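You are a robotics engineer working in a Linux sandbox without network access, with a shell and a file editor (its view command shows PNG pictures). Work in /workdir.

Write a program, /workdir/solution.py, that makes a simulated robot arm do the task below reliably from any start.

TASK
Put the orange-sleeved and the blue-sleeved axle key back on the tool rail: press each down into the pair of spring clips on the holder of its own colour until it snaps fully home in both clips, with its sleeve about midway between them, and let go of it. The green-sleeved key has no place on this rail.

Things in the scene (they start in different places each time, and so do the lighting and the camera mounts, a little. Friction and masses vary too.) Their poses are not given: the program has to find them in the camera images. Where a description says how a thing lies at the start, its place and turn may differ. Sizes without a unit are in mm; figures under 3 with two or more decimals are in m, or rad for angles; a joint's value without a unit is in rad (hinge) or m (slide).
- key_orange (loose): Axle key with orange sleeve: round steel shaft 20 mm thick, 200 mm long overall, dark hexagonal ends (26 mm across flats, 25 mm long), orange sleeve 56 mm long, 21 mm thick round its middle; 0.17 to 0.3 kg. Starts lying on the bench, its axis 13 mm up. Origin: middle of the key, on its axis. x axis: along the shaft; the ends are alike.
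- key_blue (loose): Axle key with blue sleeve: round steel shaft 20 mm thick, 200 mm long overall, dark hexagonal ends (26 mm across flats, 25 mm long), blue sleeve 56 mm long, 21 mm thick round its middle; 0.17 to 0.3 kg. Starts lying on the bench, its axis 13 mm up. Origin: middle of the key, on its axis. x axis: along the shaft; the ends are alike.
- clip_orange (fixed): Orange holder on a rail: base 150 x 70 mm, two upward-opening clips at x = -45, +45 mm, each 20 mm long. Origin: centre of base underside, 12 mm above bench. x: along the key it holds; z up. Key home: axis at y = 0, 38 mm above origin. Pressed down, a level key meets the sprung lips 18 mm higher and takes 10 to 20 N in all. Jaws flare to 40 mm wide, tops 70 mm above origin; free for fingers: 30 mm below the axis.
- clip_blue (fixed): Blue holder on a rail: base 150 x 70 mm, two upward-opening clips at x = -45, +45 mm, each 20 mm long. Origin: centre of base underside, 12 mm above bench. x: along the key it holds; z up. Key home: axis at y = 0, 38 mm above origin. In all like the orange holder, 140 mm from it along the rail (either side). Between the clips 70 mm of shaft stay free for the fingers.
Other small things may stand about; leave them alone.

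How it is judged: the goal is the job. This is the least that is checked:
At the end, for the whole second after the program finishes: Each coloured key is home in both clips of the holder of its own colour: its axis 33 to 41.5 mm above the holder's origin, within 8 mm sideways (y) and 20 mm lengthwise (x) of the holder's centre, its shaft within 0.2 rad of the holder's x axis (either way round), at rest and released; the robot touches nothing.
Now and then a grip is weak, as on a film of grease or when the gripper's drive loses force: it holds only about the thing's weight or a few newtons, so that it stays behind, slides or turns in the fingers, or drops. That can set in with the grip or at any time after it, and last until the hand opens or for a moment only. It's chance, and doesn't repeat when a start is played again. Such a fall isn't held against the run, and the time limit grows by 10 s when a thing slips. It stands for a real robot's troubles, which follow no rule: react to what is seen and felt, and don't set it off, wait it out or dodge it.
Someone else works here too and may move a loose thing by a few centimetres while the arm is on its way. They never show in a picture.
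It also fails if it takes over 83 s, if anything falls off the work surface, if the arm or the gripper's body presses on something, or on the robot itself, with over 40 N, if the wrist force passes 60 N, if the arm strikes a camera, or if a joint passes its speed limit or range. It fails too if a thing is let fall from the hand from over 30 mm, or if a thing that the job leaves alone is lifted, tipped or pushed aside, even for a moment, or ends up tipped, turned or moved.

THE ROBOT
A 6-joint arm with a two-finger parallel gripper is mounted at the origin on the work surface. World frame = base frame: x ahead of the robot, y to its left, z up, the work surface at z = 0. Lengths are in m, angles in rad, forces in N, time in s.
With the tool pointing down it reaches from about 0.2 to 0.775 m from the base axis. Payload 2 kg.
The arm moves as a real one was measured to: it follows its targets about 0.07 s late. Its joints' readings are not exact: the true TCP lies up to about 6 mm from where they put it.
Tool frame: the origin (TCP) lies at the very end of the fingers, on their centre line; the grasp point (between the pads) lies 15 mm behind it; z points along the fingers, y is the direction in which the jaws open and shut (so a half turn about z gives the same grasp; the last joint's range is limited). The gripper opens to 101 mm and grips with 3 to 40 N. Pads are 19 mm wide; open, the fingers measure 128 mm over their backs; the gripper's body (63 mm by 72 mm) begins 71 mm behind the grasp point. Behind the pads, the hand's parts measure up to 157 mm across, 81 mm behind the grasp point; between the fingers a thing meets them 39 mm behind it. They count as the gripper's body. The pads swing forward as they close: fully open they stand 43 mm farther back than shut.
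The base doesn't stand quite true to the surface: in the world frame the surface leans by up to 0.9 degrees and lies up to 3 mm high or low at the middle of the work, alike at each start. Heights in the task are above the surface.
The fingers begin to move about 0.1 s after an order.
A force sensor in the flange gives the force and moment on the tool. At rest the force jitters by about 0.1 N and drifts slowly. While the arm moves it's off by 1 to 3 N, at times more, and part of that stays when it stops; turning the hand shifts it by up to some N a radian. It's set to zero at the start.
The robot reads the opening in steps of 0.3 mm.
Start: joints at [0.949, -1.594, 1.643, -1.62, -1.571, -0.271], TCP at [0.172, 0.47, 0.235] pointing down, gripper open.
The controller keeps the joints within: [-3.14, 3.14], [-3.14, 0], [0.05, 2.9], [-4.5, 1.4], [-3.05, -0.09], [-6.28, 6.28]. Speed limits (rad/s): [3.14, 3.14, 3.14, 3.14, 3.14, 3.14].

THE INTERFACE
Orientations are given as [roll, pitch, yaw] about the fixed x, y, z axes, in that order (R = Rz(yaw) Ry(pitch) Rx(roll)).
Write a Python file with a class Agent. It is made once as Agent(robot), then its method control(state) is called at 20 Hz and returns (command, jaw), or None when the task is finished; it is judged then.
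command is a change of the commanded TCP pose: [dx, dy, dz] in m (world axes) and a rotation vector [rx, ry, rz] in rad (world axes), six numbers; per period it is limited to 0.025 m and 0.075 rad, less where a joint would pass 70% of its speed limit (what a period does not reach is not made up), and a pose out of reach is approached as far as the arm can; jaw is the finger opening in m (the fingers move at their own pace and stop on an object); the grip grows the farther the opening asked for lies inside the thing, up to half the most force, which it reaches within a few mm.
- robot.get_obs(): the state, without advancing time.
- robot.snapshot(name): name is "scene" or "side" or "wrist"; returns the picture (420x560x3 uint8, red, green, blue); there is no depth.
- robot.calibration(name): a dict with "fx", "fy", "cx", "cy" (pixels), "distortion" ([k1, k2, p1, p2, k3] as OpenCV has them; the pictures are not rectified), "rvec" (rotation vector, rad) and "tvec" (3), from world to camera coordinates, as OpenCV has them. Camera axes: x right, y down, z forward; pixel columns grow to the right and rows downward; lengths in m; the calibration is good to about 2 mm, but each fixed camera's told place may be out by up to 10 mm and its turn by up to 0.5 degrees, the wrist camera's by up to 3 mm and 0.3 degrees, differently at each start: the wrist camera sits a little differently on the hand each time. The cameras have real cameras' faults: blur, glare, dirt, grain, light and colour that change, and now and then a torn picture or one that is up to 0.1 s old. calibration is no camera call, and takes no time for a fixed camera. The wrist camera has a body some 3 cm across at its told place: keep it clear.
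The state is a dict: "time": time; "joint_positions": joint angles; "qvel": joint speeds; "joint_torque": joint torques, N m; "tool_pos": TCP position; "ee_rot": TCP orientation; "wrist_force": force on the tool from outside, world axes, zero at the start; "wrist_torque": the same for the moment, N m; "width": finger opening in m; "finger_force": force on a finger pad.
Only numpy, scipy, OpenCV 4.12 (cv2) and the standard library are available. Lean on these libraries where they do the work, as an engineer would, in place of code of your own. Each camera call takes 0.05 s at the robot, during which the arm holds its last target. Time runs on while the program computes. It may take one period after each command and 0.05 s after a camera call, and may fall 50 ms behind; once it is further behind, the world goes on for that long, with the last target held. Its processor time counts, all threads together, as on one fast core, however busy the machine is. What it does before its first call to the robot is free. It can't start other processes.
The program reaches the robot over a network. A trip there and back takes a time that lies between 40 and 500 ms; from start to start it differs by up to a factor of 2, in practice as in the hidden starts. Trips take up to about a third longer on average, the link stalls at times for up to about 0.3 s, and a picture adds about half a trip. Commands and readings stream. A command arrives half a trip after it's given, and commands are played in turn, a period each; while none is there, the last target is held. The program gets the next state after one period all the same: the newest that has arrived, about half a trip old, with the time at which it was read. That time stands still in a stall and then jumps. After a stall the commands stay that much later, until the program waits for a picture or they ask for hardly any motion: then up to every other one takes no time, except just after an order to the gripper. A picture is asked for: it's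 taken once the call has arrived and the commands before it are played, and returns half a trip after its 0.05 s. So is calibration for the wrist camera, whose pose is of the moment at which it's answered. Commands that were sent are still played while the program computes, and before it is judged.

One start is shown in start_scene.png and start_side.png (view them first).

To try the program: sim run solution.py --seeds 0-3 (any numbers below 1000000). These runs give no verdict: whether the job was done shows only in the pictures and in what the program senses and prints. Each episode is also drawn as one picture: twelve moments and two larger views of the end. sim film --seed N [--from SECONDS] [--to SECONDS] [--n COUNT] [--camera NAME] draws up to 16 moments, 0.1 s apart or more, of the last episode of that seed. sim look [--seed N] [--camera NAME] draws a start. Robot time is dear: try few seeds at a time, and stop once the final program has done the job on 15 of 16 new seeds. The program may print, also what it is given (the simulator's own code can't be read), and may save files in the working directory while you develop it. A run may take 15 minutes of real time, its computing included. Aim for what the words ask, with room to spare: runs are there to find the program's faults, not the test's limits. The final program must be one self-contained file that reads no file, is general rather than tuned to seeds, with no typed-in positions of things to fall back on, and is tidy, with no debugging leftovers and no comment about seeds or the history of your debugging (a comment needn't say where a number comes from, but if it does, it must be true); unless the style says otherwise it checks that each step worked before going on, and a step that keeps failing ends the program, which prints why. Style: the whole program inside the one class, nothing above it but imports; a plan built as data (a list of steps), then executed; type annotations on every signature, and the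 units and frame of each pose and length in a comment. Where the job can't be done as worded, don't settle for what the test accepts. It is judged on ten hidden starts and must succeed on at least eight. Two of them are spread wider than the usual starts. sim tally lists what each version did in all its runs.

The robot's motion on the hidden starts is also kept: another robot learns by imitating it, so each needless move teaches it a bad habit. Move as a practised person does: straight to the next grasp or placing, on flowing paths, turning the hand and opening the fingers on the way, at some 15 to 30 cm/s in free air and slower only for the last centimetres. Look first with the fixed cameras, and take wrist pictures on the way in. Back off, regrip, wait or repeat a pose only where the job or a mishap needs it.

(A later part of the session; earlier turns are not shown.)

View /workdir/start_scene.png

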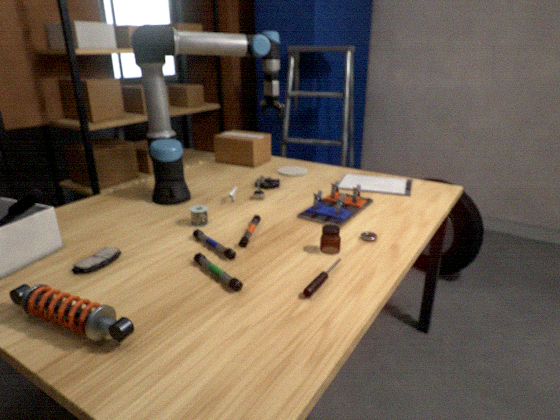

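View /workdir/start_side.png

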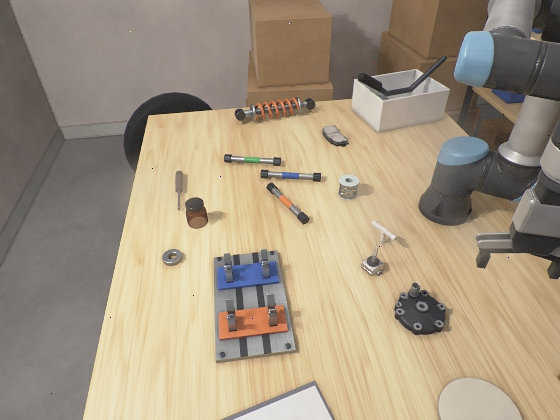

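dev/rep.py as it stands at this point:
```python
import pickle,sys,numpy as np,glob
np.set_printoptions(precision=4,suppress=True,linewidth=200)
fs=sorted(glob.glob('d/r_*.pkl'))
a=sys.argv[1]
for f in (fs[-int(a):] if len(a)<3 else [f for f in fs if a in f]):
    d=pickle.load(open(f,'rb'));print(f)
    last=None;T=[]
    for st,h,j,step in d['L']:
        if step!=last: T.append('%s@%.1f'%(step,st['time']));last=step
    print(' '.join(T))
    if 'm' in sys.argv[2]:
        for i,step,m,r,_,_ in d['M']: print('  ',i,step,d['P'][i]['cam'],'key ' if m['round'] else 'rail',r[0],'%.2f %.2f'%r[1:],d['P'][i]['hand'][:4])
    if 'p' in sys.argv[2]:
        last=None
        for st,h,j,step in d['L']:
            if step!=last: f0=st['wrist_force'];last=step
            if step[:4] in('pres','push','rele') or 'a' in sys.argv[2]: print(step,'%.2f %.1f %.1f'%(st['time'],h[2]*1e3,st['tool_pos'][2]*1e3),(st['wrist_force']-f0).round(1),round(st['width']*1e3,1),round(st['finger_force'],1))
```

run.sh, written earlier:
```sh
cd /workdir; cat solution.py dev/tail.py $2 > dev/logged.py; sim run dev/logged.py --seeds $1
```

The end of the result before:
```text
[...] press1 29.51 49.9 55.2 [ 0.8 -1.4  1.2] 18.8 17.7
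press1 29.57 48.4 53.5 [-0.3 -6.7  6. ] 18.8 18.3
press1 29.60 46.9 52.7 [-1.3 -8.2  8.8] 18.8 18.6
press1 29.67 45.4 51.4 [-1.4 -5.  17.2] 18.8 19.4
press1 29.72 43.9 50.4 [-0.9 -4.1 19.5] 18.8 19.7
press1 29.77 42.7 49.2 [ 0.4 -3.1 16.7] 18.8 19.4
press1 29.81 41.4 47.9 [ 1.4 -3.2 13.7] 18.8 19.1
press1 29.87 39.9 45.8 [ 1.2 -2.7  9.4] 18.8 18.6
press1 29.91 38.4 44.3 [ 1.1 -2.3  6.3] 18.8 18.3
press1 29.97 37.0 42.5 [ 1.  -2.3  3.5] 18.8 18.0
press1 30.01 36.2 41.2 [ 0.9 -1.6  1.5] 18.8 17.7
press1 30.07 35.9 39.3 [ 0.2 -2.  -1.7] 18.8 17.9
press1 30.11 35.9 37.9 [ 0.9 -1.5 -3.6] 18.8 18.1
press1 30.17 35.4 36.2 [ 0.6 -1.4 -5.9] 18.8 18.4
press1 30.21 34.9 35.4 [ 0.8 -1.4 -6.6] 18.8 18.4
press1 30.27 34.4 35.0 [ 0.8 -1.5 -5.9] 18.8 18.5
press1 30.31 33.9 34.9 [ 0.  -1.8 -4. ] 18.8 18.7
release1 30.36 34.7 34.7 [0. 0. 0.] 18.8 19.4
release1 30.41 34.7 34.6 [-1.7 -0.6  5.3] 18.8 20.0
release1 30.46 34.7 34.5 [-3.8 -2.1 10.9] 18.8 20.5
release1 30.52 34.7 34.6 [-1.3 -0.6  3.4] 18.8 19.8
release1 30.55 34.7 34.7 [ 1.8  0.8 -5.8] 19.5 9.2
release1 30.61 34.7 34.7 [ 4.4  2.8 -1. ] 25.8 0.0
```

```bash
cd /workdir; echo '[["drop",0,0.13],["drop",1,0.06]]' > dev/spec.json; bash dev/run.sh 12-14 dev/f_drop.py;  python3 dev/rep.py 3 m | grep -v "scene rail"
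```

```text
seed 12: ran (38.79 s, 1.86 s of it while the program computed)
  peaks (forces smoothed over 0.04 s; joint_speed as a share of its limit): {'wrist_N': 54.51, 'joint_speed': 0.49}
  printed:
    inject drop 6.88
    7.6 s, blue key, carry: it slipped out of the fingers.
    inject drop 20.73
    21.3 s, orange key, carry: it slipped out of the fingers.
    27.0 s, orange key, grasp: no firm grip.
    Both keys are home.
    /workdir/d/r_1799218764349.pkl
seed 13: ran (33.07 s, 0.92 s of it while the program computed)
  peaks (forces smoothed over 0.04 s; joint_speed as a share of its limit): {'wrist_N': 17.2, 'joint_speed': 0.5}; upsets: ['key_orange was moved 32 mm at 2.5 s']
  printed:
    inject drop 6.49
    7.2 s, blue key, carry: it slipped out of the fingers.
    inject drop 20.81
    21.4 s, orange key, carry: it slipped out of the fingers.
    Both keys are home.
    /workdir/d/r_1799218755910.pkl
seed 14: ran (25.61 s, 0.95 s of it while the program computed)
  peaks (forces smoothed over 0.04 s; joint_speed as a share of its limit): {'wrist_N': 30.44, 'joint_speed': 0.27}
  printed:
    inject drop 7.92
    8.7 s, orange key, carry: it slipped out of the fingers.
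    12.8 s, orange key, grasp: the fingers met something beside it.
    16.8 s, orange key, grasp: the fingers met something beside it.
    20.3 s, orange key, grasp: the fingers met something beside it.
    24.2 s, orange key, grasp: the fingers met something beside it.
    Giving up: step 'grasp' keeps failing.
    /workdir/d/r_1799218744178.pkl
seed 12 drawn, picture: /workdir/pics/film_35_12.png
seed 13 drawn, picture: /workdir/pics/film_35_13.png
seed 14 drawn, picture: /workdir/pics/film_35_14.png
3 run
d/r_1799218744178.pkl
approach0@0.0 grasp0@4.5 carry0@5.8 recover0@8.7 approach0@8.7 grasp0@10.2 recover0@12.8 approach0@13.6 grasp0@14.1 recover0@16.8 approach0@17.6 grasp0@18.0 recover0@20.3 approach0@21.3 grasp0@21.9
   1  scene key  [ 0.5255 -0.3851  0.013   0.897  -0.0061 -0.    ] 0.43 0.95 [0.1718 0.4696 0.235  1.22  ]
   1  scene key  [ 0.5144 -0.3964  0.013   0.9454  0.0028  0.    ] 0.59 1.00 [0.1718 0.4696 0.235  1.22  ]
   1  scene key  [ 0.6489 -0.145   0.013   1.75   -0.0046  0.    ] 0.48 1.00 [0.1718 0.4696 0.235  1.22  ]
   1  scene key  [ 0.6334 -0.1437  0.013   1.7582  0.0043  0.    ] 0.52 1.00 [0.1718 0.4696 0.235  1.22  ]
   2 approach0 wrist key  [ 0.6135  0.1716  0.0019  0.9104 -0.0002 -0.    ] 0.64 1.00 [ 0.5207 -0.396   0.073   0.897 ]
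   3 grasp0 wrist key  [ 0.5128 -0.396   0.0025  0.9128 -0.0073  0.    ] 0.41 1.00 [ 0.5121 -0.3959 -0.0071  0.9104]
   4 recover0 wrist rail [0.6096 0.1714 0.0161 0.161  0.0011 0.0062] 0.61 0.95 [0.6142 0.1746 0.11   0.1487]
   4 recover0 wrist key  [ 0.5989  0.1586  0.0577  0.1528 -0.2099  0.0062] 0.18 0.35 [0.6142 0.1746 0.11   0.1487]
   4 recover0 wrist key  [0.6107 0.0123 0.0074 0.3317 0.0012 0.    ] 0.39 0.89 [0.6142 0.1746 0.11   0.1487]
   5 approach0 wrist key  [0.608  0.013  0.0075 0.3358 0.0015 0.    ] 0.64 0.93 [0.6107 0.0123 0.107  0.3317]
   6 recover0 wrist key  [ 0.6078  0.0131  0.0071  0.333  -0.0009  0.    ] 0.63 1.00 [0.608  0.013  0.107  0.3358]
   7 approach0 wrist key  [ 0.6081  0.0129  0.0078  0.3357 -0.003   0.    ] 0.63 0.95 [0.6078 0.0131 0.107  0.333 ]
   8 recover0 wrist key  [ 0.6077  0.013   0.0076  0.3328 -0.0007  0.    ] 0.63 0.98 [0.6081 0.0129 0.107  0.3357]
   9 approach0 wrist key  [ 0.608   0.0129  0.0079  0.3334 -0.0008  0.    ] 0.62 1.00 [0.6077 0.013  0.107  0.3328]
   10 recover0 wrist key  [ 0.6075  0.0132  0.0071  0.3324 -0.0013 -0.    ] 0.60 1.00 [0.608  0.0129 0.107  0.3334]
   11 approach0 wrist key  [0.608  0.0129 0.0078 0.3356 0.0003 0.    ] 0.63 1.00 [0.6075 0.0132 0.107  0.3324]
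d/r_1799218755910.pkl
approach1@0.0 grasp1@3.7 carry1@4.9 recover1@7.2 approach1@7.3 grasp1@8.7 carry1@12.5 press1@14.0 release1@15.8 approach0@16.1 grasp0@17.7 carry0@19.1 recover0@21.4 approach0@21.5 grasp0@22.8 carry0@27.1 press0@28.2 release0@30.1 inspect0@30.4 inspect1@31.3
   1  scene key  [ 0.5301 -0.0202  0.013   0.0583  0.0017  0.    ] 0.50 1.00 [0.1718 0.4695 0.235  1.22  ]
   1  scene key  [ 0.5403 -0.025   0.013   0.043  -0.0111  0.    ] 0.51 1.00 [0.1718 0.4695 0.235  1.22  ]
   1  scene key  [ 0.4187 -0.1684  0.013   1.3314 -0.0061 -0.    ] 0.47 1.00 [0.1718 0.4695 0.235  1.22  ]
   1  scene key  [ 0.4337 -0.1793  0.013   1.3922  0.0044  0.    ] 0.50 1.00 [0.1718 0.4695 0.235  1.22  ]
   2 approach1 wrist key  [0.6112 0.1621 0.0015 1.3502 0.0041 0.    ] 0.47 0.98 [ 0.4215 -0.1696  0.073   1.3314]
   3 grasp1 wrist key  [ 0.4203 -0.1685  0.0026  1.3491 -0.0063  0.    ] 0.41 1.00 [ 0.4205 -0.1685 -0.0075  1.3502]
   4 recover1 wrist rail [ 0.6179  0.1775  0.0171  3.0599 -0.0008 -0.001 ] 0.59 0.91 [ 0.6197  0.177   0.11   -0.0923]
   4 recover1 wrist key  [ 0.6054  0.165   0.0652  3.0685 -0.0039 -0.001 ] 0.19 0.20 [ 0.6197  0.177   0.11   -0.0923]
   4 recover1 wrist key  [ 0.546   0.059   0.0044  2.9071 -0.0008  0.    ] 0.63 0.97 [ 0.6197  0.177   0.11   -0.0923]
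   5 approach1 wrist key  [ 0.5466  0.0626  0.0084  2.9103 -0.0004  0.    ] 0.66 1.00 [ 0.546   0.059   0.1072 -0.2345]
   6 grasp1 wrist key  [ 0.5476  0.0619  0.0104 -0.228  -0.0117 -0.    ] 0.42 0.95 [ 0.5466  0.0626 -0.0006 -0.2313]
   7 carry1 wrist key  [ 0.6175  0.1752  0.116  -0.0804 -0.0043 -0.    ] 0.44 1.00 [ 0.6179  0.1775  0.1072 -0.0817]
   7 carry1 wrist rail [ 0.6182  0.1776  0.0171  3.0604 -0.0008 -0.001 ] 0.57 0.90 [ 0.6179  0.1775  0.1072 -0.0817]
   8 approach0 wrist key  [0.6295 0.3173 0.0063 0.0888 0.0008 0.    ] 0.51 1.00 [ 0.5331 -0.0194  0.073   0.0583]
   9 grasp0 wrist key  [ 0.5131 -0.0455  0.0068  0.0859 -0.0067  0.    ] 0.42 1.00 [ 0.5132 -0.0464 -0.0027  0.0888]
   10 recover0 wrist rail [ 0.6323  0.3162  0.0172  3.061  -0.0008 -0.001 ] 0.59 1.00 [ 0.6295  0.3172  0.1072 -0.0812]
   10 recover0 wrist key  [ 0.6197  0.3183  0.0633  3.0632 -0.0004 -0.001 ] 0.15 0.38 [ 0.6295  0.3172  0.1072 -0.0812]
   10 recover0 wrist key  [ 0.6074  0.2461  0.0174  0.1435 -0.0028  0.    ] 0.53 0.95 [ 0.6295  0.3172  0.1072 -0.0812]
   11 approach0 wrist key  [ 0.6085  0.2459  0.0192  0.1372 -0.0106  0.    ] 0.61 1.00 [0.6074 0.2461 0.1072 0.1435]
   12 grasp0 wrist key  [ 0.6084  0.2463  0.0207  0.1364 -0.0229 -0.    ] 0.41 0.90 [0.6085 0.2459 0.0102 0.1372]
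   13 carry0 wrist key  [ 0.6324  0.3142  0.1181 -0.0826 -0.0424 -0.    ] 0.45 1.00 [ 0.6323  0.3162  0.1072 -0.0806]
   13 carry0 wrist rail [ 0.6317  0.316   0.0172  3.0629 -0.0008 -0.001 ] 0.51 1.00 [ 0.6323  0.3162  0.1072 -0.0806]
   14 inspect0 wrist rail [ 0.6317  0.316   0.0172  3.0627 -0.0008 -0.001 ] 0.55 0.95 [ 0.6316  0.3179  0.1572 -0.0767]
   14 inspect0 wrist key  [ 0.6316  0.3157  0.0479  3.0659 -0.0024 -0.001 ] 0.65 1.00 [ 0.6316  0.3179  0.1572 -0.0767]
   15 inspect1 wrist rail [ 0.6209  0.1764  0.0171  3.0617 -0.0008 -0.001 ] 0.55 0.95 [ 0.6316  0.3179  0.1572 -0.0767]
   15 inspect1 wrist key  [ 0.6208  0.1764  0.0482  3.0699  0.0061 -0.001 ] 0.63 1.00 [ 0.6316  0.3179  0.1572 -0.0767]
d/r_1799218764349.pkl
approach1@0.0 grasp1@4.1 carry1@5.4 recover1@7.6 approach1@7.7 grasp1@9.4 carry1@12.8 press1@14.2 release1@16.0 approach0@16.3 grasp0@18.0 carry0@19.1 recover0@21.3 approach0@21.4 grasp0@22.9 recover0@27.0 approach0@28.1 grasp0@28.6 carry0@32.8 press0@34.0 release0@35.8 inspect0@36.1 inspect1@37.0
   1  scene key  [ 0.4504 -0.0141  0.013   2.8106 -0.0003  0.    ] 0.47 0.86 [0.1718 0.4696 0.235  1.22  ]
   1  scene key  [ 0.472  -0.0427  0.013   2.7933  0.01   -0.    ] 0.45 0.98 [0.1718 0.4696 0.235  1.22  ]
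   1  scene key  [ 0.6533 -0.1791  0.013   1.3711 -0.003   0.    ] 0.43 1.00 [0.1718 0.4696 0.235  1.22  ]
   1  scene key  [ 0.6635 -0.203   0.013   1.3858  0.0067  0.    ] 0.52 1.00 [0.1718 0.4696 0.235  1.22  ]
   2 approach1 wrist key  [ 0.5242  0.1822  0.0081  1.3721 -0.0063  0.    ] 0.67 1.00 [ 0.6548 -0.1895  0.073   1.3711]
   3 grasp1 wrist key  [ 0.6454 -0.1811  0.0075  1.3721 -0.0176  0.    ] 0.41 1.00 [ 0.645  -0.1815 -0.0009  1.3721]
   4 recover1 wrist rail [ 0.5176  0.1886  0.0169  3.0289  0.0006 -0.005 ] 0.61 0.98 [ 0.5233  0.1851  0.11   -0.1258]
   4 recover1 wrist key  [ 0.506   0.1761  0.0604  3.0078  0.1821 -0.005 ] 0.20 0.60 [ 0.5233  0.1851  0.11   -0.1258]
   4 recover1 wrist key  [ 0.5472  0.0855  0.0137  0.2885 -0.0085 -0.    ] 0.63 0.79 [ 0.5233  0.1851  0.11   -0.1258]
   4 recover1 wrist key  [ 0.5476  0.0859  0.0157  0.3031 -0.0674  0.    ] 0.65 0.98 [ 0.5233  0.1851  0.11   -0.1258]
   5 approach1 wrist key  [ 0.5526  0.0666  0.0088  0.2946 -0.0032  0.    ] 0.60 1.00 [0.5476 0.0859 0.1076 0.3031]
   6 grasp1 wrist key  [ 0.5527  0.0662  0.0092  0.2945 -0.0045  0.    ] 0.43 1.00 [ 0.5526  0.0666 -0.0002  0.2946]
   7 carry1 wrist key  [ 0.5176  0.1884  0.1168 -0.1131 -0.0089 -0.    ] 0.44 1.00 [ 0.5176  0.1886  0.1076 -0.1127]
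   7 carry1 wrist rail [ 0.5177  0.1888  0.0169  3.0284  0.0006 -0.005 ] 0.52 0.93 [ 0.5176  0.1886  0.1076 -0.1127]
   8 approach0 wrist key  [ 0.5335  0.3281  0.0072  2.8284 -0.0062  0.    ] 0.66 1.00 [ 0.453 -0.021  0.073 -0.331]
   9 grasp0 wrist key  [ 0.4443 -0.0154  0.0071 -0.3105  0.008  -0.    ] 0.42 1.00 [ 0.4444 -0.0152 -0.0018 -0.3131]
   10 recover0 wrist rail [ 0.5358  0.327   0.0176  3.0287  0.0006 -0.005 ] 0.53 0.94 [ 0.5335  0.3279  0.1076 -0.1132]
   10 recover0 wrist key  [ 0.5329  0.3155  0.0665  3.0195  0.0024 -0.005 ] 0.18 0.40 [ 0.5335  0.3279  0.1076 -0.1132]
   10 recover0 wrist key  [0.5052 0.2478 0.0161 0.0927 0.0025 0.    ] 0.44 0.52 [ 0.5335  0.3279  0.1076 -0.1132]
   10 recover0 wrist key  [ 0.5078  0.2429  0.0222  0.0176 -0.0415  0.    ] 0.57 0.84 [ 0.5335  0.3279  0.1076 -0.1132]
   11 approach0 wrist key  [ 0.5057  0.2475  0.0195  0.0346 -0.0071 -0.    ] 0.65 1.00 [0.5078 0.2429 0.1076 0.0176]
   12 grasp0 wrist key  [ 0.5059  0.2469  0.0193  0.0366 -0.0205  0.    ] 0.40 1.00 [0.5057 0.2475 0.0106 0.0346]
   13 recover0 wrist rail [ 0.5343  0.3277  0.0176  3.0287  0.0006 -0.005 ] 0.66 0.95 [0.5057 0.2475 0.1076 0.0346]
   13 recover0 wrist key  [ 0.5381  0.3145  0.0597  3.0195 -0.23   -0.005 ] 0.19 0.35 [0.5057 0.2475 0.1076 0.0346]
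   13 recover0 wrist key  [ 0.5062  0.2444  0.0198  0.0289 -0.0073  0.    ] 0.66 1.00 [0.5057 0.2475 0.1076 0.0346]
   14 approach0 wrist key  [ 0.506   0.2445  0.0189  0.0308 -0.0054  0.    ] 0.66 1.00 [0.5062 0.2444 0.1076 0.0289]
   15 grasp0 wrist key  [ 0.5063  0.2439  0.0208  0.0321 -0.0166  0.    ] 0.39 1.00 [0.506  0.2445 0.0146 0.0308]
   16 carry0 wrist key  [ 0.5347  0.3276  0.1131 -0.1135 -0.0252 -0.    ] 0.45 1.00 [ 0.5343  0.3277  0.1076 -0.1129]
   16 carry0 wrist rail [ 0.5362  0.3269  0.0176  3.0315  0.0006 -0.005 ] 0.48 1.00 [ 0.5343  0.3277  0.1076 -0.1129]
   17 inspect0 wrist rail [ 0.5356  0.3268  0.0176  3.0272  0.0006 -0.005 ] 0.58 0.97 [ 0.5358  0.327   0.1576 -0.1095]
   17 inspect0 wrist key  [ 0.5358  0.3268  0.0474  3.0296 -0.0105 -0.005 ] 0.69 1.00 [ 0.5358  0.327   0.1576 -0.1095]
   18 inspect1 wrist rail [ 0.5202  0.1878  0.0169  3.0295  0.0006 -0.005 ] 0.57 0.98 [ 0.5358  0.327   0.1576 -0.1095]
   18 inspect1 wrist key  [ 0.5194  0.1881  0.0466  3.0267  0.0023 -0.005 ] 0.67 1.00 [ 0.5358  0.327   0.1576 -0.1095]
```

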